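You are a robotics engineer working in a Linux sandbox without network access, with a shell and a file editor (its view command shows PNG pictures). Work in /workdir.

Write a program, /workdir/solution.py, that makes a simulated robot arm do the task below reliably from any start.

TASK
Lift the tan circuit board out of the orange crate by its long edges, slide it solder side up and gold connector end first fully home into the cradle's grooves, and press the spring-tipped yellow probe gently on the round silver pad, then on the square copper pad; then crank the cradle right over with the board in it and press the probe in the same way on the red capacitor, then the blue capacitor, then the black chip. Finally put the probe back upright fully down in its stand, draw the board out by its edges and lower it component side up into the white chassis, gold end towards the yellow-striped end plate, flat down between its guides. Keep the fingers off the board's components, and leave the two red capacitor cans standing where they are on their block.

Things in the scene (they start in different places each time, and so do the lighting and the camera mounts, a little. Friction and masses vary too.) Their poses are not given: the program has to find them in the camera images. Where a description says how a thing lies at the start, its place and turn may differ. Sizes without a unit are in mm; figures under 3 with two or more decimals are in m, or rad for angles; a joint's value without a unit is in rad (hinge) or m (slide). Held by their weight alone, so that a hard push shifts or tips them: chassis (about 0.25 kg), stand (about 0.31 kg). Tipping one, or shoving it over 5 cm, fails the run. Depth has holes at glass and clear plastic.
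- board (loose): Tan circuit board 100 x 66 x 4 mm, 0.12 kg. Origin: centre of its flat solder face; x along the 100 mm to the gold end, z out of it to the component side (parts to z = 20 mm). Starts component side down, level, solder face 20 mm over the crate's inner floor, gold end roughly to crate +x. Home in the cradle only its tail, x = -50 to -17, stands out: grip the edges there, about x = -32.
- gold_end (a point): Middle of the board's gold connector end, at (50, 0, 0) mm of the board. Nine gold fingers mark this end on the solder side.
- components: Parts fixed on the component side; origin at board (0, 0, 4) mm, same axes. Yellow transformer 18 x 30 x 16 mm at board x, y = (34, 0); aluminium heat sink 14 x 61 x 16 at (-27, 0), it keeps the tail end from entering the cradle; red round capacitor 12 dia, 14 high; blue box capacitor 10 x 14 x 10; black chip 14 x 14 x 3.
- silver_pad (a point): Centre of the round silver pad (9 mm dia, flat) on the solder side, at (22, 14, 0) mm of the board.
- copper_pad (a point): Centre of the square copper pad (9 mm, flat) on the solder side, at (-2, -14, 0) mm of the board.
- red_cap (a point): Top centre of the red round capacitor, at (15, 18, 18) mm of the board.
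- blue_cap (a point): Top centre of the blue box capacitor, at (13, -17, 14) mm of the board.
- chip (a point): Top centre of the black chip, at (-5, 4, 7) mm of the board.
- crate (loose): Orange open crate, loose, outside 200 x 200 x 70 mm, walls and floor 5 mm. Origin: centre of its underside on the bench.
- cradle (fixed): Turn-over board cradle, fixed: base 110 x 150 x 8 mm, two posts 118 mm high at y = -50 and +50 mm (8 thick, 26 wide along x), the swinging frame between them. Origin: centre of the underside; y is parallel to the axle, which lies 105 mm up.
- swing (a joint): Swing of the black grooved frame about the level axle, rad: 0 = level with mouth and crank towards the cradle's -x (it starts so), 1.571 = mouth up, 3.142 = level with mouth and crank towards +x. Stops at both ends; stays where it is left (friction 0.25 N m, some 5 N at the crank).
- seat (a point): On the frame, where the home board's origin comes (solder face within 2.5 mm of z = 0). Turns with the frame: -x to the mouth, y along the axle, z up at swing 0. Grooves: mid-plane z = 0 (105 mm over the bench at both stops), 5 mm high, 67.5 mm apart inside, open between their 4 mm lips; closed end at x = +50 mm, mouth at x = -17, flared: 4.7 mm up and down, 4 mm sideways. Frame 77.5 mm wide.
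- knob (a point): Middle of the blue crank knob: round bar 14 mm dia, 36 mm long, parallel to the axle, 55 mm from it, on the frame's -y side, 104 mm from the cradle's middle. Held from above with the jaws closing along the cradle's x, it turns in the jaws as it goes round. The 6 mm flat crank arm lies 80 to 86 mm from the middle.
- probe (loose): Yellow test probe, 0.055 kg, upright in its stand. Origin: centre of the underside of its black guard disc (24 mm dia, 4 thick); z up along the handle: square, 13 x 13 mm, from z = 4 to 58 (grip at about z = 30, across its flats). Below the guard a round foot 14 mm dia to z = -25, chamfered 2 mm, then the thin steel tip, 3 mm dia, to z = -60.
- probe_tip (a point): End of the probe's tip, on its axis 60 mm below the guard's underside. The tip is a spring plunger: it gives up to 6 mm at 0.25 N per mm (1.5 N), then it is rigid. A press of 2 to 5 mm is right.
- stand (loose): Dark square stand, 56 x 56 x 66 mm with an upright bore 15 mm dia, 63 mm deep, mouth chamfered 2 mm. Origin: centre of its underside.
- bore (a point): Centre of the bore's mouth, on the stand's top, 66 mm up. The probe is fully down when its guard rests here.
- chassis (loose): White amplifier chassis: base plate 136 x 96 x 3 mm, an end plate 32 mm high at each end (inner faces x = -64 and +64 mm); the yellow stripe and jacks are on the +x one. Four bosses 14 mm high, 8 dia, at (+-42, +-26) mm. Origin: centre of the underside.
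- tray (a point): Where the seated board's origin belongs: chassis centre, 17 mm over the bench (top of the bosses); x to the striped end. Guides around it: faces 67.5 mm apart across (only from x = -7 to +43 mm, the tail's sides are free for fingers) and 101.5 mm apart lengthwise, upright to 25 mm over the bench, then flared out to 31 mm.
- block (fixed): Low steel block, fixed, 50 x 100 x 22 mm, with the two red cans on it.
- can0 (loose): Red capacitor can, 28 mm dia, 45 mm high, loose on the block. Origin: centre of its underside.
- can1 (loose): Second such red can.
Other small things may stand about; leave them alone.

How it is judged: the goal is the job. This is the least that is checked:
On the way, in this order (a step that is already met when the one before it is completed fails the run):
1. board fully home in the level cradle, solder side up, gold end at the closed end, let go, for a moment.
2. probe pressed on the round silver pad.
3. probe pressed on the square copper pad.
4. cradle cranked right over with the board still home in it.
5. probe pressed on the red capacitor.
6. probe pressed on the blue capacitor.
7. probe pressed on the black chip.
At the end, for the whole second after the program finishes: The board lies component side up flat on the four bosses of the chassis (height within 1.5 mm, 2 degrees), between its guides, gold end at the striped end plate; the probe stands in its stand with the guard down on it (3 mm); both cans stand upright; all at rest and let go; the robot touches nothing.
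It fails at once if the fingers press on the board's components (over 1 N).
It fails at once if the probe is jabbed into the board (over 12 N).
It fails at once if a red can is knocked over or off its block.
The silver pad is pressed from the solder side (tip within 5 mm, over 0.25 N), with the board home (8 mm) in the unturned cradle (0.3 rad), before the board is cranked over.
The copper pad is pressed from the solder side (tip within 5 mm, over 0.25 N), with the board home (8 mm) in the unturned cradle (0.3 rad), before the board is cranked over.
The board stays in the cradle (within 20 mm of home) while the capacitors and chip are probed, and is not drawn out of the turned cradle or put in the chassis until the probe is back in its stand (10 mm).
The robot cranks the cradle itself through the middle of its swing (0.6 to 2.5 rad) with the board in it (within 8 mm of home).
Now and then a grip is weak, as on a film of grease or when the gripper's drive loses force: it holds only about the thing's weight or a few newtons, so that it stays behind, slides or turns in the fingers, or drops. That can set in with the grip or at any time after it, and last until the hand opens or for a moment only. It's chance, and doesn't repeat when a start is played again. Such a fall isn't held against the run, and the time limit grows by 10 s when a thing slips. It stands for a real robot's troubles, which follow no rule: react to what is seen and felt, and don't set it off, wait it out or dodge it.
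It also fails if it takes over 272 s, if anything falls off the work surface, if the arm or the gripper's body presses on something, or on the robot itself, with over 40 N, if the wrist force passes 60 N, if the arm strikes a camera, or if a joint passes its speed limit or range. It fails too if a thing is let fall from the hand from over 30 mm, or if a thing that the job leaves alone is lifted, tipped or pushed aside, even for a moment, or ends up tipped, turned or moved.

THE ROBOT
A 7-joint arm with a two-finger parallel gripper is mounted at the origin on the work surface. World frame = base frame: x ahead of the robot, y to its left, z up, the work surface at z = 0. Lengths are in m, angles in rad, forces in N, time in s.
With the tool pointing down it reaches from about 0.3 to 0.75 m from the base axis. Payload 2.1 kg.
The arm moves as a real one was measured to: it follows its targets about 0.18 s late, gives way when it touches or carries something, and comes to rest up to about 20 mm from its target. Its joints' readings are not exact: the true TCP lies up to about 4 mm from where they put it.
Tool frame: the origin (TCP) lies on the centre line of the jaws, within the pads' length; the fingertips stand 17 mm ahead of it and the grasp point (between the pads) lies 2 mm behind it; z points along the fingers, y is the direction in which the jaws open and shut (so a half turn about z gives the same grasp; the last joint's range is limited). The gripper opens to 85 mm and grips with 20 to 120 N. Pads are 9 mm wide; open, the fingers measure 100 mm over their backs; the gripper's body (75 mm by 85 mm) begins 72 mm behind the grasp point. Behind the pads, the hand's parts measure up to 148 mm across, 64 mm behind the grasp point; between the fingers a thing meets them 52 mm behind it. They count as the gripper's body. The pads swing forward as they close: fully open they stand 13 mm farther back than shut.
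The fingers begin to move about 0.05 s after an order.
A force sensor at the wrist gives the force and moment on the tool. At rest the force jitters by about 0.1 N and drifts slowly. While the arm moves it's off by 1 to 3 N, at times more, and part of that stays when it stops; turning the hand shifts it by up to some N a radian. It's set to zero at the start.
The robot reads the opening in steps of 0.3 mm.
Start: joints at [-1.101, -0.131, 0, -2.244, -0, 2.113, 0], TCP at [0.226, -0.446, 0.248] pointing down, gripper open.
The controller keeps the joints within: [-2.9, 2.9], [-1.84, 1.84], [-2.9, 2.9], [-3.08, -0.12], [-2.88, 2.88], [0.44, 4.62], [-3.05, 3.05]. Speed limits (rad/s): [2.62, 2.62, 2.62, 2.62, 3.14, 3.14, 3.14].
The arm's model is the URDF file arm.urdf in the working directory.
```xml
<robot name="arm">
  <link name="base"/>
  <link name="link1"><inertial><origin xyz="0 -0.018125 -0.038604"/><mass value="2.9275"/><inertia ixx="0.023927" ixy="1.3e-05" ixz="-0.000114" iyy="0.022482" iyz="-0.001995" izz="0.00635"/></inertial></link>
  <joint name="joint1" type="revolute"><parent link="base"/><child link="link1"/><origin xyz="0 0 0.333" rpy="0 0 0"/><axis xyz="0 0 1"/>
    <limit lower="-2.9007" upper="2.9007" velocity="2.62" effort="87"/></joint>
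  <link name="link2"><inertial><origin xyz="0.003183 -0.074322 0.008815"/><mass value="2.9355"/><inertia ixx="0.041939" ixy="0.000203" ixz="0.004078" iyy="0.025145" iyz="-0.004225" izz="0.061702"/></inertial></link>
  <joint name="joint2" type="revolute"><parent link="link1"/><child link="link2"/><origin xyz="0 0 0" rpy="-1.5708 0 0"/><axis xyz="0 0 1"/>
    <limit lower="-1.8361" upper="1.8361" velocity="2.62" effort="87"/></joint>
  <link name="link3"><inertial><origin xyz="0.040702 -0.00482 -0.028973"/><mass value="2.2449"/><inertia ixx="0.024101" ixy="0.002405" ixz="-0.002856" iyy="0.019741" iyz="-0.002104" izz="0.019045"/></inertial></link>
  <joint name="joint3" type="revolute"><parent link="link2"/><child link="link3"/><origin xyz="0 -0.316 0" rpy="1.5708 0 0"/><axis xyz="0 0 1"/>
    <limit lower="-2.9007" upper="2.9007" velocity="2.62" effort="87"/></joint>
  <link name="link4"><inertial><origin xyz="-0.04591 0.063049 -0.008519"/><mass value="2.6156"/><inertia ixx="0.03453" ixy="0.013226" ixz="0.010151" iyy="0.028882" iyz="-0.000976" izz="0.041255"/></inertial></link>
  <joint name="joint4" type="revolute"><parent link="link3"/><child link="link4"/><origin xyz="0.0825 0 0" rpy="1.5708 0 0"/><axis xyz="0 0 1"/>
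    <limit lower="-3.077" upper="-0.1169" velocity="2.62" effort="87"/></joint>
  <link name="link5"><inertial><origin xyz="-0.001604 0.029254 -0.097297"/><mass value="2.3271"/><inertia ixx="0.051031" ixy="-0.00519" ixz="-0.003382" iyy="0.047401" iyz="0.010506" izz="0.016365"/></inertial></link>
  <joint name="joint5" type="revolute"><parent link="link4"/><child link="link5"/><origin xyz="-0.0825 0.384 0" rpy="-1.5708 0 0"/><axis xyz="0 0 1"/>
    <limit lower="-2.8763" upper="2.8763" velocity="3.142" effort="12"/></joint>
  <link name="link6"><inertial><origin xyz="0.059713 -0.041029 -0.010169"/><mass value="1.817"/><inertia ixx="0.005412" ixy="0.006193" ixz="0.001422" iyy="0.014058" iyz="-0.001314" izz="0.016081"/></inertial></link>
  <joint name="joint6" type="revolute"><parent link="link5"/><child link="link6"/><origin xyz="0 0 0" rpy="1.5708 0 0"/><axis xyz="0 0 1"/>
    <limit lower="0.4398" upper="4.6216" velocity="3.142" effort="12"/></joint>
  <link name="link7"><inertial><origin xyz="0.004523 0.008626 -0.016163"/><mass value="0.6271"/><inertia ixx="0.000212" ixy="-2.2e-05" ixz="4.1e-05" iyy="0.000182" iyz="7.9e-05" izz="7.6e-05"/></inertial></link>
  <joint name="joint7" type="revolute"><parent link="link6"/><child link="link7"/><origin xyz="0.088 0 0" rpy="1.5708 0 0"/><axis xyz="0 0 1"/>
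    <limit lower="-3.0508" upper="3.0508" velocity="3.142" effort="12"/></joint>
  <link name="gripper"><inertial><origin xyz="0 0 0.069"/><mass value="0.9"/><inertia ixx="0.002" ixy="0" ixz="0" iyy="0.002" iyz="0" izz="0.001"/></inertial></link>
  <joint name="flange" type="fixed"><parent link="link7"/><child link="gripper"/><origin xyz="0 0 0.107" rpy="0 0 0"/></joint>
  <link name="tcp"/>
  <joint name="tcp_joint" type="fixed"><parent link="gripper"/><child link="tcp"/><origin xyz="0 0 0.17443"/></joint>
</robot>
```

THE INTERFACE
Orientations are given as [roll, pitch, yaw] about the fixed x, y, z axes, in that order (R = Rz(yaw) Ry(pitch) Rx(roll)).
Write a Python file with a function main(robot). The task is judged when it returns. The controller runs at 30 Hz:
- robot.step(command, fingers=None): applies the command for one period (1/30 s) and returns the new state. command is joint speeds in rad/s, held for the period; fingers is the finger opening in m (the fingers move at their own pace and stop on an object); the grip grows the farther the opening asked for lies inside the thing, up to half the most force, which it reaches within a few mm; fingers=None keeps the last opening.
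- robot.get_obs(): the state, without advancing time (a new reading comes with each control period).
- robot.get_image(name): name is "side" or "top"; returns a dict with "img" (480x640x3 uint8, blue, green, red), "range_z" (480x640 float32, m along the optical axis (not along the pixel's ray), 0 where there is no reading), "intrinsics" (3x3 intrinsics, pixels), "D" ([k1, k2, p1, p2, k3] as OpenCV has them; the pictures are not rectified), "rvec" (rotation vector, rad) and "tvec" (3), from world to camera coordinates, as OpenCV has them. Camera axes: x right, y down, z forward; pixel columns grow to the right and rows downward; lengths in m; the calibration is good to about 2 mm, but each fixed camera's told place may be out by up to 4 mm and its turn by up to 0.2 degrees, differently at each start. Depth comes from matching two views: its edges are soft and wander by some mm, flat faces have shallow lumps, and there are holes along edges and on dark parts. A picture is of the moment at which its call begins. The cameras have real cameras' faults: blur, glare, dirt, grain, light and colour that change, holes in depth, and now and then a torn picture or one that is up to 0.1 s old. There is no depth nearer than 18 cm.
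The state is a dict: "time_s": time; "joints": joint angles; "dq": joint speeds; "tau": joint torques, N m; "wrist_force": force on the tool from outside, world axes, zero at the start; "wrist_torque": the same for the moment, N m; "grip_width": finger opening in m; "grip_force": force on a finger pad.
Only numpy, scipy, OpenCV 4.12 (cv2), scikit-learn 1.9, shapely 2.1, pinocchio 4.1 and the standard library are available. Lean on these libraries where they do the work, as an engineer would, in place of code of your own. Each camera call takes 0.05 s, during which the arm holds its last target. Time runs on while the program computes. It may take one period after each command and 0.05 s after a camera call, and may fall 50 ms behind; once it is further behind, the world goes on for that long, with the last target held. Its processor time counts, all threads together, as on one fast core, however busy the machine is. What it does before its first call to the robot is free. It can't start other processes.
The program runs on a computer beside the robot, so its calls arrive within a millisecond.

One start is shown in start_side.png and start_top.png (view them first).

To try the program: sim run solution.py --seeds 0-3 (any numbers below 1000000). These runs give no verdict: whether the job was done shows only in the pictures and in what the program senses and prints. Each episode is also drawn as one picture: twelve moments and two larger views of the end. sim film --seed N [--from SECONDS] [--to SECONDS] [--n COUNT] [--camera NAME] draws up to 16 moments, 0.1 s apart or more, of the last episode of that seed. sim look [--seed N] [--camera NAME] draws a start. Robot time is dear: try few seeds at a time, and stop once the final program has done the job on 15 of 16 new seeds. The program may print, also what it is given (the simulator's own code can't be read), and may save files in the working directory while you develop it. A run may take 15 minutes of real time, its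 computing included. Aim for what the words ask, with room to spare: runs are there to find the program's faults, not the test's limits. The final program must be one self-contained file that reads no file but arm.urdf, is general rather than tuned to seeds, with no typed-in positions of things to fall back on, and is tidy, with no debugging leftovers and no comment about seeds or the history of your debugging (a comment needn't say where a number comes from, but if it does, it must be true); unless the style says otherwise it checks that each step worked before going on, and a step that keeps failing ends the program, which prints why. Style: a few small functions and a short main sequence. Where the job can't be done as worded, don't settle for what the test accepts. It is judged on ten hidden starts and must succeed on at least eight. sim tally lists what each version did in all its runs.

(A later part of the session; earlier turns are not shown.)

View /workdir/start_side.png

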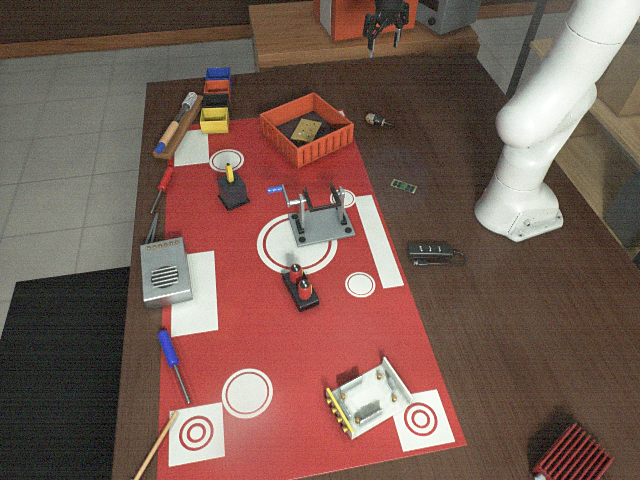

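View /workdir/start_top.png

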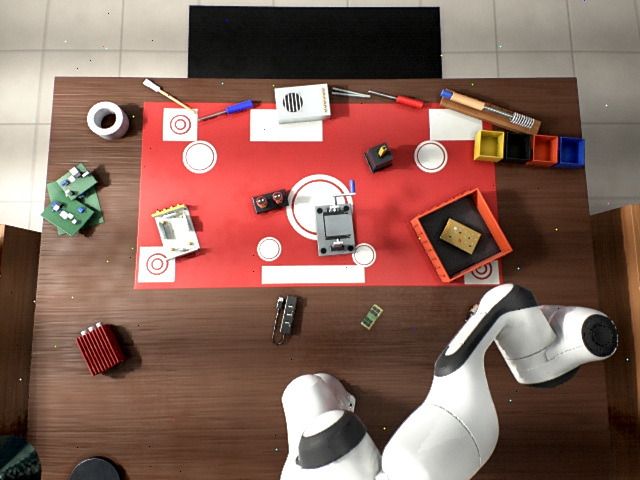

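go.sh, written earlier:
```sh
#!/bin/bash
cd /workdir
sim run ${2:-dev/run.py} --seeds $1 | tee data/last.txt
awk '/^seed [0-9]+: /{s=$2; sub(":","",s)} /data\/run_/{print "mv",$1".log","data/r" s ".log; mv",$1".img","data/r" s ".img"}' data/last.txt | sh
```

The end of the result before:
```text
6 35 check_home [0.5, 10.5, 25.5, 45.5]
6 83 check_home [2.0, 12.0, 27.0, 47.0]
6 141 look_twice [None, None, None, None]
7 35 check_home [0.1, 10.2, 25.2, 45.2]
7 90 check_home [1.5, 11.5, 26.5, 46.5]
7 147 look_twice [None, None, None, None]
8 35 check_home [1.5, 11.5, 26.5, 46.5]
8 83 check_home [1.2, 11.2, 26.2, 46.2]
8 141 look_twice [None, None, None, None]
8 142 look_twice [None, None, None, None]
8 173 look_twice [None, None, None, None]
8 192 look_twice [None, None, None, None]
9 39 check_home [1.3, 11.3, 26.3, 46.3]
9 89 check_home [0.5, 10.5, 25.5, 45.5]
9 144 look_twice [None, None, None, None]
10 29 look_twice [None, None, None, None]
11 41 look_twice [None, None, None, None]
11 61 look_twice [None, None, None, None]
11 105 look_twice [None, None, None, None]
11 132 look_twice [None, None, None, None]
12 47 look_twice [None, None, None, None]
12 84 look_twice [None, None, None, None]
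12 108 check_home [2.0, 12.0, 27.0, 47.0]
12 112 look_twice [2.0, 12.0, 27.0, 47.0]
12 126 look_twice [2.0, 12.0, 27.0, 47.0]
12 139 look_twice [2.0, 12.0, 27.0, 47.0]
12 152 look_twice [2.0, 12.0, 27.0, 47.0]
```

```bash
cd /workdir && sed -i 's/if gap is None or gap > 3.5 \* MM:/if gap is None or gap > 4.5 * MM:/' solution.py && dev/go.sh 12-15 2>&1 | cut -c1-200
```

```text
seed 12: ran (142.82 s, 1.32 s of it while the program computed)
  peaks (forces smoothed over 0.04 s; joint_speed as a share of its limit): {'wrist_N': 16.78, 'joint_speed': 0.64}
  printed:
      14.7 offset [-0.9  3.7 -0.8]
      23.7   grip [ 0.7  0.6 -1.3]
      26.2   held [ 0.9 -2.3 -0.8 -1.4] 0.99
      28.4   held [ 0.4 -1.6  0.1 -0.2] 0.99
      34.8   home [-33.1  -0.2  -2.3] True
      36.5   short 2.0
      48.2   probe [ 0.2 -0.   0.4]
      50.5   nose [ 0.4  0.4 -0. ]
      52.3   nose [ 0.3 -1.6 -0.1]
      56.4   press [0.2  3.47 0.91]
      57.1 Pressed the silver pad
      58.2   nose [-0.4 -1.  -0.2]
      62.2   press [0.2  3.33 0.64]
      62.9 Pressed the copper pad
      63.0   nose [ 0.2 -1.5 -0.1]
      64.5   nose [0.3 0.3 0.1]
      68.5   stand [ 0.2 -0.2  0.4]
      84.9   knob top 112.36045404995681
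      84.9   short 0.6
      90.7   probe [ 0.  -0.1  0.3]
      93.0   nose [0.3 0.4 0. ]
      94.9   nose [-0.1 -1.4 -0. ]
      98.5   press [-0.8   3.22  0.92]
      99.2 Pressed the red capacitor
     100.3   nose [-0.3  0.9 -1.3]
     104.0   press [0.4  3.42 0.86]
     104.7 Pressed the blue capacitor
     105.4   nose [-0.5 -0.  -0.7]
     109.2   press [0.8  3.36 0.53]
     109.9 Pressed the chip
     109.9   nose [-0.2 -0.1 -0.6]
     111.7   nose [0.5 0.6 0.1]
     115.6   stand [ 0.2 -0.1  0.3]
     123.9   grip [-0.1 -0.3 -0.9]
     129.8   held [-1.3 -1.6 -0.2 -0.1] 0.79
     132.3   held [ 0.2 -1.4  0.4  0.2] 0.79
     137.1   tray [ 0.5  0.1 -1. ]
     141.1   final [ 1.1 -1.1 -1.9]
     141.1 Done: the board is tested and lies in the chassis
    data/run_145493
seed 13: ran (147.69 s, 1.36 s of it while the program computed)
  peaks (forces smoothed over 0.04 s; joint_speed as a share of its limit): {'wrist_N': 15.26, 'joint_speed': 0.62}
  printed:
      15.1 offset [ 0.5  2.6 -1.2]
      24.1   grip [ 0.6  0.4 -1.1]
      29.5   held [ 1.3  1.5 -1.   2.2] 0.98
      32.3   held [ 2.4  1.5  0.2 -0.6] 0.98
      38.8   home [-32.2   0.7  -2.4] True
      40.5   short 1.7
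      52.6   probe [ 0.2 -0.1  0.5]
      54.9   nose [0.4 0.8 0.1]
      57.5   nose [ 0.2 -0.5  0.3]
      61.3   press [0.   3.19 0.82]
      62.0 Pressed the silver pad
      63.0   nose [-0.1 -0.8  0.2]
      67.0   press [-0.2   3.24  0.55]
      67.7 Pressed the copper pad
      67.8   nose [ 0.4 -0.3  0.1]
      69.3   nose [ 0.4  1.3 -0.1]
      73.1   stand [ 0.1 -0.2  0.8]
      89.6   knob top 112.4177740597751
      89.6   short 0.5
      95.4   probe [ 0.  -0.1  0.4]
      97.7   nose [ 0.   0.9 -0. ]
      99.8   nose [-0.3  1.3 -0.5]
     103.3   press [-0.4   3.12  0.98]
     103.9 Pressed the red capacitor
     105.1   nose [-0.4 -0.  -0.1]
     109.0   press [-0.8   3.17  0.43]
     109.7 Pressed the blue capacitor
     110.6   nose [-0.5 -0.8  0.3]
     114.5   press [0.2  3.23 0.73]
     115.2 Pressed the chip
     115.2   nose [-0.3 -0.8  0. ]
     116.8   nose [ 0.3  1.2 -0.2]
     120.7   stand [ 0.2 -0.1  0.4]
     128.9   grip [-0.1 -0.2 -0.8]
     134.8   held [-1.3 -0.7  0.3 -0.2] 0.61
     137.2   held [-0.1 -0.1  0.3  0.1] 0.74
     142.0   tray [ 0.7  0.2 -0.3]
     146.0   final [ 0.5 -2.2 -2.1]
     146.0 Done: the board is tested and lies in the chassis
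    data/run_1636929
seed 14: ran (145.17 s, 1.3 s of it while the program computed)
  peaks (forces smoothed over 0.04 s; joint_speed as a share of its limit): {'wrist_N': 13.84, 'joint_speed': 0.58}
  printed:
      14.3 offset [-4.3  6.2 -1.1]
      22.4   grip [ 0.7 -0.  -1.1]
      26.8   held [-6.1 -5.3 -0.3  0.6] 0.96
      29.4   held [ 1.6  1.6 -0.4 -0.6] 0.98
      36.0   home [-32.1  -0.6  -2.5] True
      37.8   short 1.3
      49.0   probe [-0.5 -1.   0.4]
      51.3   nose [0.7 2.4 0. ]
      53.6   nose [ 0.  -0.7 -0. ]
      57.6   press [0.2  3.39 0.88]
      58.3 Pressed the silver pad
      59.1   nose [-0.1  0.7 -0.3]
      63.2   press [-0.4   3.28  0.69]
      64.0 Pressed the copper pad
      64.0   nose [ 0.   1.4 -0.9]
      65.7   nose [-7.2  2.7  0.3]
      69.2   stand [ 0.3 -0.1  7.9]
      85.9   knob top 112.32829744177599
      85.9   short 1.0
      91.9   weak 16.10863834619522
      93.5   probe [ 0.5 -0.2  0.7]
      95.8   nose [ 1.3 -0.8 -0.2]
      98.1   nose [ 0.  -0.5 -2.3]
     101.6   press [-0.2   3.24  1.4 ]
     102.2 Pressed the red capacitor
     103.3   nose [ 0.1 -2.3 -1.2]
     107.2   press [-0.4   3.1   0.74]
     107.8 Pressed the blue capacitor
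     108.6   nose [-0.2 -0.5 -2.3]
     112.5   press [0.4  3.28 0.88]
     113.2 Pressed the chip
     113.2   nose [ 0.5  0.5 -3.1]
     115.0   nose [-7.3  1.6 -0.1]
     118.5   stand [ 0.6 -0.3  7.9]
     126.4   grip [-0.1 -0.3 -1.1]
     132.4   held [-0.5 -1.1  0.1  0. ] 0.74
     134.8   held [0.1 0.  0.1 0.7] 0.76
     139.5   tray [ 0.4  0.2 -0.6]
     143.5   final [ 0.1 -1.6 -0.2]
     143.5 Done: the board is tested and lies in the chassis
    data/run_933539
seed 15: ran (180.64 s, 3.82 s of it while the program computed)
  peaks (forces smoothed over 0.04 s; joint_speed as a share of its limit): {'wrist_N': 16.67, 'joint_speed': 0.64}
  printed:
      14.7 offset [-2.5  4.7 -0.8]
      22.9   grip [ 0.   0.7 -1.2]
      25.9   held [-1.3 -0.5  0.3  1.4] 0.98
      28.0   held [-1.7 -9.1  2.1  0.1] 0.97
      31.6   home [-89.5  -0.2  -3.1] True
      31.6   short 58.0
      32.6 Again: the board missed the grooves
      47.1   short 19.6
      47.1   found [ 478. -325.   25.] [180.   0. -44.]
      56.6   grip [ 0.7 -0.1 -1.2]
      61.3   held [ 1.3 -0.4  0.   2.4] 0.93
      63.3   held [-0.1  0.1  0.5  1.2] 0.97
      69.8   home [-33.6  -1.3  -2.8] True
      71.5   short 1.8
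      81.5   weak 1.8057000450789928
      83.1   probe [0.3 0.4 0.6]
      85.4   nose [ 0.1 -0.2 -0.2]
      87.5   nose [ 0.7 -0.1 -0.1]
      91.4   press [-0.2   3.24  0.83]
      92.1 Pressed the silver pad
      93.3   nose [-0.1  0.  -0.2]
      97.3   press [0.2  3.31 0.74]
      98.0 Pressed the copper pad
      98.1   nose [ 0.5 -0.2 -0.2]
      99.8   nose [ 0.6 -0.3 -0.1]
     103.7   stand [0.  0.2 0.5]
     120.5   knob top 112.36086357380432
     120.5   short 0.7
     126.2   probe [0.2 0.2 0.4]
     128.5   nose [ 0.3 -0.2 -0.2]
     130.6   nose [-0.5  0.4 -0.2]
     134.1   press [-0.2   3.17  0.53]
     134.7 Pressed the red capacitor
     135.9   nose [-0.6  0.3 -0.2]
     139.6   press [0.   3.22 0.83]
     140.3 Pressed the blue capacitor
     141.0   nose [ 0.1 -0.2 -0.2]
     144.9   press [0.4  3.29 0.75]
     145.6 Pressed the chip
     145.6   nose [ 0.7  0.4 -0.5]
     147.2   nose [-0.2 -0.3 -0.1]
     151.3   stand [0.1 0.1 0.3]
     159.0   weak 3.123348578810692
     160.4   grip [-0.1 -0.3 -1.2]
     166.2   held [-1.1 -1.7  0.5  0.7] 0.79
     167.9   held [-1.3 -2.1  0.1  0.4] 0.82
     172.8   tray [ 0.6 -0.3 -0.7]
     178.9   final [ 0.3 -0.2  0.4]
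     178.9 Done: the board is tested and lies in the chassis
    data/run_1711548
seed 12 drawn, picture: /workdir/pics/film_58_12.png
seed 13 drawn, picture: /workdir/pics/film_58_13.png
seed 14 drawn, picture: /workdir/pics/film_58_14.png
seed 15 drawn, picture: /workdir/pics/film_58_15.png
4 run
```

```bash
cd /workdir && cat > dev/t.py <<'E'
import sys; sys.path.insert(0,'dev'); from ov import *
ims=[]
def g(V,t): return min([v for v in V if v.l['name']=='side'],key=lambda v:abs(v.l['t']-t))
for seed,t in ((14,26.8),(15,28.0),(15,25.9)):
    V,sc=looks(seed); v=g(V,t); H=v.l['hand']
    held=pose(0,0,3*MM+1.2*MM)@pose(33*MM,0,-2*MM)
    opts=[H@held,H@pose(yaw=np.pi)@held]
    T=max(opts,key=lambda T:tan_share(v,T,range(-10,46,5),2))
    ims.append(draw(v,[(board_shape(T),T)],T[:3,3],7,42))
for seed,t in ((14,65.7),(14,115),(14,113.2)):
    V,sc=looks(seed); v=g(V,t); T=v.l['hand']@PROBE_IN_HAND
    ims.append(draw(v,[(PROBE_NOSE,T)],at(T,0,0,-10),7,42))
cv2.imwrite('pics/t.png',np.vstack([np.hstack(ims[i:i+3]) for i in range(0,len(ims),3)]))
E
OMP_NUM_THREADS=1 python dev/t.py; python dev/pl.py 15 22 48
```

View /workdir/pics/t.png

View /workdir/pics/p.png

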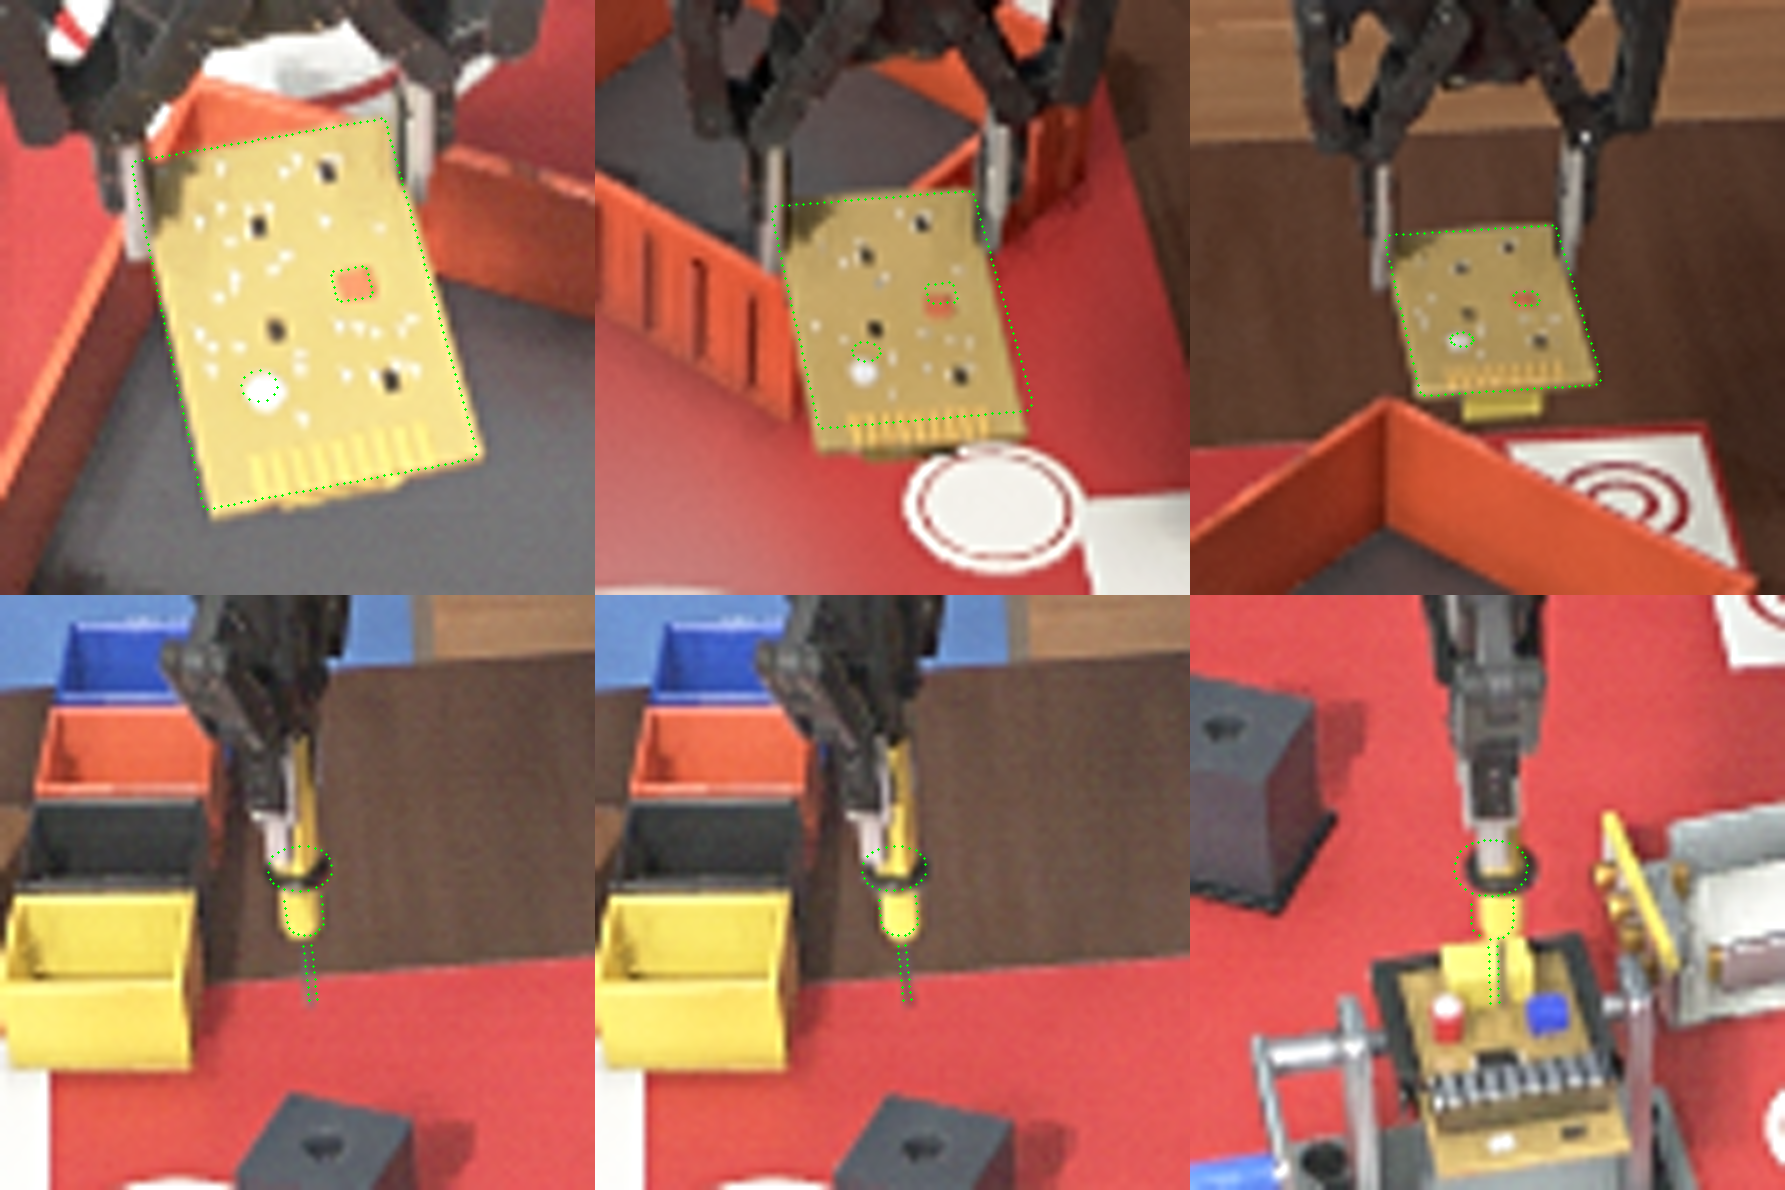

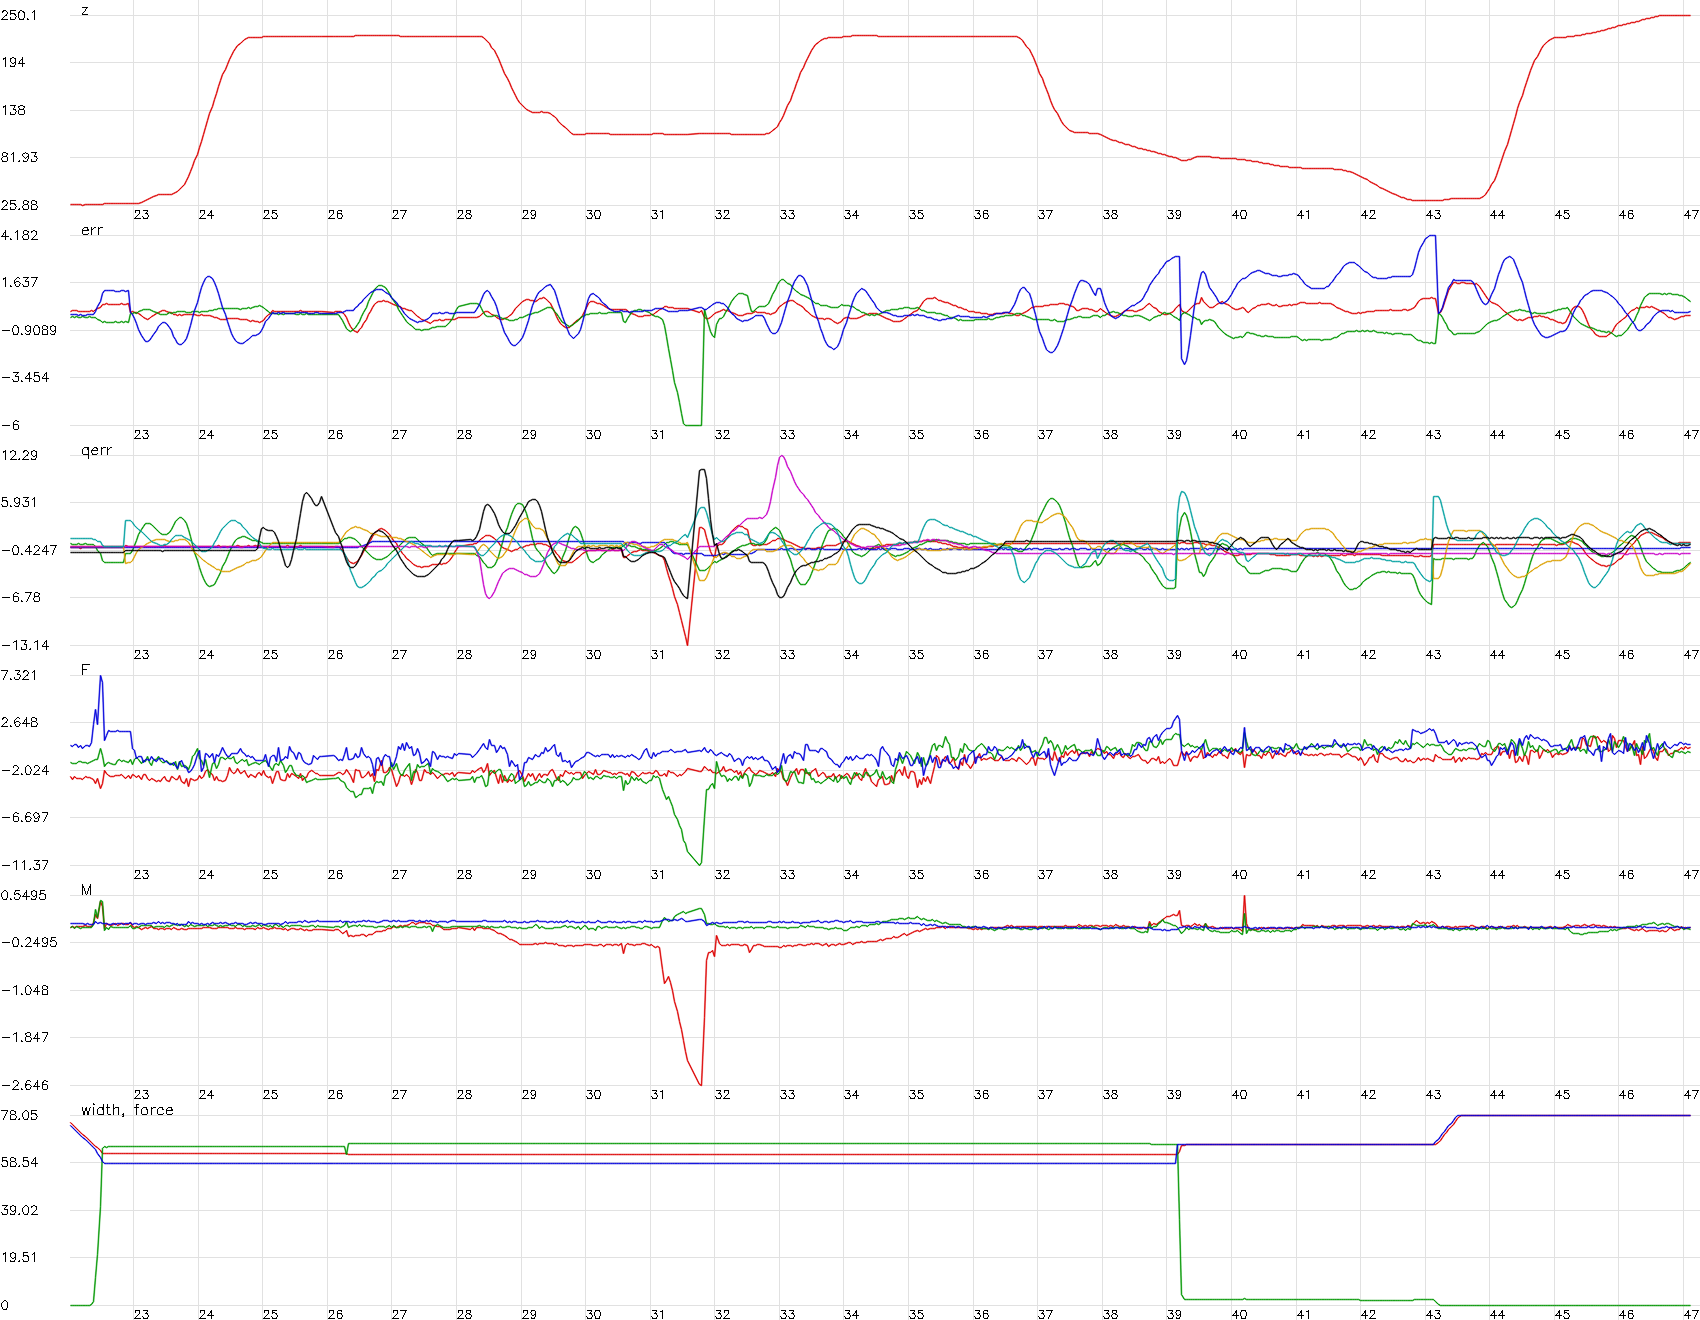

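```bash
cd /workdir && cat > dev/t.py <<'E'
import sys; sys.path.insert(0,'dev'); from ov import *
for seed in range(6,16):
    V,sc=looks(seed)
    for v in V:
        H=v.l['hand']
        if v.l['by']=='see_held_board':
            t=v.l['t']; up=(t<110)
            held=pose(0,0,4.2*MM)@(pose(33*MM,0,-2*MM) if up else pose(33*MM,0,2*MM,roll=np.pi))
            held=max([held,pose(yaw=np.pi)@held],key=lambda T:tan_share(v,H@T,range(-10,46,5),2))
            parts=board_shape(H@held)
            def slid(along,tilt,lower=0.,across=0.): return H@pose(along,across,lower,pitch=tilt)@held
            rough=search([v],parts,lambda x:slid(*x),np.arange(-14,15,2)*MM,np.radians(np.arange(-14,15,2)))
            o=[]
            for st in ([0,0],rough):
                x=fit(lambda x:[(v,parts,slid(*x))],[*st,0,0],np.array([.003,.05,.001,.002]))
                T=slid(*x); pts=apply(T,MM*np.array([(a,b,0 if up else 4) for a in range(0,46,3) for b in range(-26,27,4)]))
                gp=v.depth_gap(pts)
                o.append((x*[1e3,57.3,1e3,1e3],round(float(edge_scores([v],parts,T[None])[0]),2),round(float(np.median(gp[gp!=0])*1e3),1)))
            print(seed,round(t),*o[0],'|',*o[1])
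E
OMP_NUM_THREADS=1 python dev/t.py
```

```bash
cd /workdir && cat > dev/t2.py <<'E'
import sys; sys.path.insert(0,'dev'); from ov import *
for seed in range(6,16):
    V,sc=looks(seed)
    for v in V:
        hand=v.l['hand']; view=v
        if v.l['by']=='see_held_probe':
            def slid(x): return pose(x[2], pitch=x[1]) @ PROBE_IN_HAND @ pose(z=-x[0])
            tries = np.stack(np.meshgrid(np.arange(-1.5, 42, 1.5) * MM, np.radians(np.arange(-12, 13, 2)), 0), -1).reshape(-1, 3)
            poses = np.array([hand @ slid(x) for x in tries])
            foot = (poses @ [0, 0, -20 * MM, 1])[:, None, :3] + MM * np.array([(0, 0, -3), (3, 0, -3), (-3, 0, -3), (0, 0, -8)])
            yellow = np.clip(yellowness(view.colour(view.project(foot))).mean(1) / 0.25, 0, 1)
            s=yellow * edge_scores([view], PROBE_NOSE[1:], poses)
            near=(tries[:,0]<4*MM)&(abs(tries[:,1])<.09)
            o=[]
            for st in (np.zeros(3),tries[s.argmax()]):
                x = fit(lambda x: [(view, PROBE_NOSE, hand @ slid(x))], st, np.array([0.002, 0.02, 0.0005]))
                o+=[x*[1e3,57.3,1e3],round(float(edge_scores([view],PROBE_NOSE[1:],(hand@slid(x))[None])[0]),2)]
            print(seed,round(v.l['t']),'near %.2f far %.2f'%(s[near].max(),s[~near].max()),*o)
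E
OMP_NUM_THREADS=1 python dev/t2.py
```

```text
6 26 [-1.6  1.2  0.3  0.5] 8.3 5.6 | [-1.8  1.2  0.1  0.5] 8.3 5.9
6 128 [ 2.3  1.7  3.2 -0.4] 6.33 0.3 | [ 2.3  1.7  3.1 -0.3] 6.33 0.3
7 27 [ 1.4 -1.3 -0.3 -0.5] 8.11 -5.7 | [ 1.4 -1.3 -0.3 -0.5] 8.11 -5.7
7 138 [ 2.  -0.6  0.7  0. ] 9.19 -15.9 | [ 2.1 -0.7  0.6  0. ] 9.21 -15.9
8 27 [ 0.2 -1.   0.2  0.8] 8.35 -6.3 | [ 0.2 -1.   0.2  0.8] 8.35 -6.3
8 130 [-0.9 -2.2  2.2  2.3] 9.19 -12.5 | [-0.9 -2.2  2.2  2.3] 9.19 -12.5
8 187 [-2.2 -3.8 -1.1 -2.2] 5.99 -0.7 | [-12.6  -4.8  -0.1   0. ] 6.57 -4.8
9 31 [ 0.7  1.2 -0.5 -0.1] 8.26 -2.9 | [ 1.1  1.3 -0.2 -0.1] 8.26 -3.3
9 135 [-1.4  0.7  1.4  0.2] 8.55 -9.6 | [-1.5  0.8  1.2  0.5] 8.55 -9.3
10 26 [ 0.6  1.3 -0.1 -0.3] 4.28 530.4 | [ 4.4 14.6 -0.1  1.3] 5.28 533.5
10 57 [-7.3  4.4  0.6 -1.1] 6.4 9.8 | [-12.8  -9.7   0.3  -2.2] 7.44 -23.0
11 29 [-1.5 -0.6 -0.3  0.3] 5.98 87.7 | [  4.7 -16.3   0.    1.1] 6.0 97.7
11 57 [ 2.9 -1.9  0.8  1.1] 3.24 369.7 | [-2.2 10.8  0.3 -0.6] 4.19 415.3
11 91 [-3.7  3.8  1.4 -4.6] 7.08 3.6 | [-10.8  -9.7   0.1  -0.7] 7.66 -20.4
11 94 [ 0.9 -0.9  0.   1.1] 6.59 0.8 | [ -1.9 -15.    0.1  -0.1] 7.17 -17.9
11 120 [ 5.1 -9.3  0.6  5.2] 6.37 -12.1 | [-6.  10.2  0.5  1.9] 7.48 -17.6
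12 26 [ 0.4 -2.3 -1.  -1.4] 8.18 -1.8 | [ 0.4 -2.3 -1.  -1.4] 8.19 -1.9
12 28 [-0.1 -1.6  0.  -0.2] 8.03 -1.1 | [-0.1 -1.6  0.1 -0.2] 8.03 -1.1
12 130 [-1.2 -1.6 -0.2  0.1] 8.48 -5.3 | [-1.2 -1.6 -0.3  0. ] 8.47 -5.2
12 132 [ 0.3 -1.4  0.3  0.3] 8.0 -8.5 | [ 0.3 -1.5  0.2  0.4] 7.98 -8.5
13 29 [ 0.5  1.4 -1.4  2.2] 8.68 -4.4 | [ 0.8  1.5 -0.9  2.3] 8.67 -5.0
13 32 [ 1.6  1.4  0.  -0.6] 7.58 -10.2 | [ 1.9  1.5  0.3 -0.6] 7.58 -10.6
13 135 [-1.1 -0.7  0.2  0.2] 7.31 -16.8 | [-1.1 -0.7  0.2  0.2] 7.31 -16.8
13 137 [ 0.  -0.1  0.1  0.4] 8.14 -15.3 | [ 0.  -0.1  0.1  0.4] 8.14 -15.3
14 27 [-3.1  2.1 -4.   0.9] 9.41 1.3 | [-6.7 -5.2 -0.3  0.6] 8.5 5.2
14 29 [ 0.6  1.5 -0.7 -0.7] 8.86 -6.8 | [ 1.2  1.6 -0.3 -0.6] 8.87 -7.6
14 132 [-0.4 -1.1  0.1  0.1] 8.48 -10.3 | [-0.4 -1.1  0.1  0.1] 8.48 -10.3
14 135 [0.2 0.  0.  0.8] 9.17 -13.8 | [0.2 0.  0.  0.8] 9.17 -13.8
15 26 [-0.9 -0.5 -0.   1.4] 8.38 -2.3 | [-1.4 -0.5  0.2  1.4] 8.39 -2.8
15 28 [-4.9  0.1  1.6  1.6] 6.15 6.0 | [-1.9 -9.1  2.1  0.1] 8.23 -5.5
15 61 [ 0.4 -0.4  0.2  2.4] 8.07 -6.6 | [ 0.7 -0.4 -0.1  2.5] 8.07 -6.2
15 63 [-0.6  0.2  0.4  1.3] 7.97 -4.2 | [-0.6  0.2  0.4  1.3] 7.97 -4.2
15 166 [-0.9 -1.7  0.5  0.7] 7.17 -9.9 | [-0.9 -1.7  0.5  0.7] 7.16 -9.9
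15 168 [-1.2 -2.1  0.1  0.4] 8.48 -9.1 | [-1.2 -2.   0.1  0.4] 8.48 -9.1
```

```text
6 50 near 8.93 far 7.75 [ 1.4 -0.1 -0. ] 8.89 [ 1.5 -0.1 -0. ] 8.87
6 56 near 9.08 far 7.79 [ 1.8  0.7 -0.6] 9.09 [ 1.8  0.8 -0.7] 9.09
6 61 near 8.74 far 7.92 [ 2.1  0.1 -0.3] 8.86 [ 2.1  0.1 -0.3] 8.86
6 62 near 8.65 far 7.70 [ 1.9 -0.6 -0.2] 8.4 [ 2.  -0.8 -0. ] 8.44
6 93 near 9.44 far 8.58 [ 1.7 -0.5  0.5] 9.53 [ 1.8 -0.5  0.5] 9.55
6 98 near 9.77 far 8.40 [ 1.2 -0.   0.2] 9.7 [ 1.2 -0.   0.2] 9.71
6 103 near 9.45 far 8.18 [1.7 0.  0. ] 9.46 [1.7 0.  0. ] 9.47
6 108 near 9.99 far 8.83 [ 1.7  0.2 -0.1] 9.95 [ 1.8  0.2 -0.1] 9.93
6 110 near 8.70 far 7.88 [ 1.9 -0.4  0. ] 8.53 [ 2.  -0.6  0.2] 8.56
7 51 near 8.71 far 6.67 [ 0.7 -0.4 -0.5] 8.63 [ 0.6 -0.8 -0.3] 8.63
7 57 near 8.53 far 6.35 [ 0.4 -0.1 -0.4] 8.38 [ 0.4 -0.6 -0.2] 8.37
7 62 near 10.74 far 7.54 [-0.1 -0.4 -0.6] 10.98 [-0.1 -0.7 -0.4] 10.96
7 67 near 10.78 far 7.78 [ 0.5 -0.2 -0.8] 11.01 [ 0.5 -0.5 -0.6] 11.02
7 69 near 9.86 far 9.13 [0.5 0.4 2.2] 10.23 [0.7 1.  1.6] 10.17
7 101 near 10.80 far 7.97 [ 0.6 -0.7 -0.3] 11.01 [ 0.6 -1.  -0.1] 11.06
7 106 near 10.13 far 7.31 [-0.   0.6 -1.1] 10.09 [-0.1  0.6 -1. ] 10.08
7 112 near 7.94 far 6.93 [ 0.1  0.2 -1. ] 8.09 [ 0.1 -0.  -0.9] 8.06
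7 117 near 7.78 far 6.80 [ 0.2 -0.5 -0.7] 7.73 [ 0.1 -1.6 -0.2] 7.75
7 119 near 9.71 far 9.10 [0.4 0.5 2.2] 10.06 [0.6 1.  1.7] 9.99
8 50 near 8.83 far 6.24 [-0.4  0.8  0. ] 8.68 [-0.4  0.8  0. ] 8.68
8 55 near 10.24 far 7.07 [-0.5 -0.4  0.2] 10.16 [-0.5 -0.4  0.2] 10.16
8 60 near 10.17 far 7.18 [-0.1  0.1  0. ] 10.1 [-0.1  0.1  0. ] 10.1
8 62 near 8.29 far 7.03 [1.6 0.7 0.9] 8.38 [1.6 1.3 0.4] 8.34
8 94 near 10.36 far 7.45 [-0.2 -1.4  1.4] 10.38 [-0.2 -1.4  1.4] 10.38
8 99 near 10.03 far 7.12 [-0.5  1.4  0.1] 9.73 [-0.5  1.4  0.1] 9.73
8 105 near 7.62 far 7.36 [-0.2  0.6  0.2] 7.86 [-0.3  0.6  0.2] 7.87
8 110 near 7.51 far 7.25 [-0.   0.2  0.4] 7.55 [-0.1  0.4  0.2] 7.59
8 112 near 8.32 far 7.22 [1.8 0.9 0.8] 8.43 [1.8 1.4 0.3] 8.35
9 56 near 8.02 far 5.83 [-0.8 -0.1 -0.1] 8.0 [-0.9 -0.1 -0.1] 7.98
9 61 near 11.30 far 7.69 [-1.1  0.2 -0.3] 11.37 [-1.1  0.2 -0.3] 11.37
9 66 near 11.59 far 7.84 [-0.5 -0.  -0.4] 11.6 [-0.5 -0.  -0.4] 11.6
9 68 near 12.31 far 9.08 [ 0.6  0.1 -0. ] 12.53 [ 0.6  0.1 -0. ] 12.53
9 97 near 10.05 far 7.30 [-0.3 -1.1  0.3] 9.74 [-0.3 -1.1  0.3] 9.74
9 103 near 10.36 far 6.90 [-0.9  1.3 -0.8] 10.49 [-0.9  1.3 -0.8] 10.49
9 108 near 7.70 far 6.54 [-0.7 -0.2  0. ] 7.65 [-0.8 -0.2  0. ] 7.69
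9 113 near 7.72 far 6.56 [-1.1  0.1 -0. ] 7.7 [-1.2  0.  -0. ] 7.7
9 114 near 12.18 far 9.18 [0.8 0.3 0. ] 12.1 [0.8 0.1 0.1] 12.13
12 50 near 8.87 far 7.04 [ 0.3  0.4 -0. ] 8.95 [ 0.3  0.4 -0. ] 8.95
12 52 near 8.23 far 6.75 [ 0.3 -1.2 -0.3] 8.41 [ 0.3 -1.6 -0.1] 8.35
12 58 near 10.96 far 8.08 [-0.4 -1.  -0.2] 10.96 [-0.3 -1.5  0. ] 10.95
12 63 near 10.85 far 8.42 [ 0.1 -1.2 -0.3] 10.99 [ 0.2 -1.5 -0.1] 10.93
12 65 near 9.14 far 7.12 [0.2 0.3 0.1] 9.23 [0.2 0.3 0.1] 9.23
12 93 near 9.28 far 7.12 [0.3 0.4 0. ] 9.3 [0.3 0.4 0. ] 9.3
12 95 near 8.97 far 6.72 [ 0.  -1.2 -0.2] 8.93 [ 0.  -1.5 -0. ] 8.86
12 100 near 10.17 far 7.76 [-0.3  1.1 -1.4] 10.2 [-0.3  0.9 -1.3] 10.2
12 105 near 8.29 far 7.30 [-0.4  0.3 -0.9] 8.3 [-0.5 -0.1 -0.6] 8.23
12 110 near 8.34 far 7.61 [-0.1  0.1 -0.8] 8.26 [-0.1 -0.  -0.7] 8.27
12 112 near 9.27 far 7.10 [0.4 0.6 0.1] 9.42 [0.4 0.6 0.1] 9.42
13 55 near 8.13 far 5.51 [0.4 0.5 0.4] 8.4 [0.4 0.8 0.1] 8.43
13 57 near 8.52 far 6.43 [ 0.1 -0.5  0.3] 8.47 [ 0.1 -0.5  0.3] 8.47
13 63 near 9.28 far 6.24 [ 0.  -0.8  0.2] 9.17 [ 0.  -0.8  0.2] 9.17
13 68 near 9.12 far 6.71 [ 0.4 -0.3  0.1] 9.12 [ 0.4 -0.3  0.1] 9.12
13 69 near 8.24 far 5.32 [0.5 1.1 0. ] 8.11 [ 0.3  1.3 -0.1] 8.16
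13 98 near 7.99 far 5.10 [0.  0.6 0.2] 8.25 [ 0.   0.9 -0. ] 8.28
13 100 near 8.60 far 5.97 [-0.3  1.3 -0.5] 8.53 [-0.3  1.3 -0.5] 8.53
13 105 near 8.95 far 5.47 [-0.4 -0.  -0.1] 8.97 [-0.4 -0.  -0.1] 8.97
13 111 near 8.73 far 6.83 [-0.5 -0.8  0.3] 8.8 [-0.5 -0.8  0.3] 8.8
13 115 near 8.70 far 7.02 [-0.3 -0.8  0. ] 8.74 [-0.3 -0.8  0. ] 8.74
13 117 near 8.50 far 5.48 [0.3 0.8 0.1] 8.56 [ 0.3  1.2 -0.2] 8.56
14 51 near 8.24 far 6.67 [0.6 1.9 0.2] 8.34 [ 0.5  2.4 -0. ] 8.34
14 54 near 9.10 far 6.43 [ 0.1 -0.6 -0. ] 9.16 [ 0.1 -0.6 -0. ] 9.16
14 59 near 9.47 far 5.91 [-0.1  0.7 -0.3] 9.44 [-0.1  0.7 -0.3] 9.44
14 64 near 9.28 far 7.16 [-0.   1.4 -0.9] 9.26 [-0.   1.4 -0.9] 9.26
14 66 near 7.99 far 6.82 [0.6 1.5 0.5] 8.09 [0.6 1.8 0.2] 8.09
14 96 near 8.34 far 7.58 [ 1.1 -0.4 -0.6] 8.35 [ 1.3 -0.8 -0.2] 8.08
14 98 near 9.42 far 8.44 [-0.2 -0.1 -2.7] 10.02 [-0.  -0.6 -2.3] 9.97
14 103 near 9.45 far 8.68 [-0.2  0.2 -3. ] 9.7 [ 0.1 -2.3 -1.3] 9.63
14 109 near 8.94 far 8.25 [-0.2 -0.2 -2.5] 9.57 [-0.2 -0.5 -2.2] 9.56
14 113 near 8.69 far 8.18 [ 0.5  0.6 -3.2] 9.05 [ 0.5  0.5 -3.1] 9.05
14 115 near 7.76 far 7.10 [ 1.4 -0.2 -0.2] 7.89 [ 1.5 -0.1 -0.2] 7.85
15 85 near 8.86 far 7.34 [ 0.2 -0.2 -0.2] 8.88 [ 0.2 -0.2 -0.2] 8.88
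15 88 near 8.44 far 6.94 [ 0.7 -0.1 -0.1] 8.42 [ 0.8 -0.1 -0.1] 8.43
15 93 near 11.70 far 8.27 [-0.1  0.  -0.2] 11.65 [-0.1  0.  -0.2] 11.65
15 98 near 11.62 far 8.70 [ 0.4 -0.2 -0.2] 11.65 [ 0.4 -0.2 -0.2] 11.65
15 100 near 8.56 far 7.13 [ 0.5 -0.3 -0.1] 8.42 [ 0.6 -0.3 -0.1] 8.45
15 128 near 8.91 far 7.42 [ 0.3 -0.2 -0.2] 9.11 [ 0.3 -0.2 -0.2] 9.11
15 131 near 8.90 far 6.24 [-0.5  0.3 -0.1] 8.93 [-0.5  0.3 -0.1] 8.93
15 136 near 10.02 far 6.80 [-0.6  1.  -0.5] 10.15 [-0.6  1.  -0.5] 10.15
15 141 near 8.79 far 6.61 [ 0.2 -0.1 -0.2] 8.69 [ 0.2 -0.1 -0.2] 8.69
15 146 near 8.46 far 6.72 [ 0.6  0.4 -0.5] 8.53 [ 0.6  0.4 -0.5] 8.53
15 147 near 8.53 far 6.91 [-0.2 -0.3 -0.1] 8.49 [-0.2 -0.3 -0.1] 8.49
```

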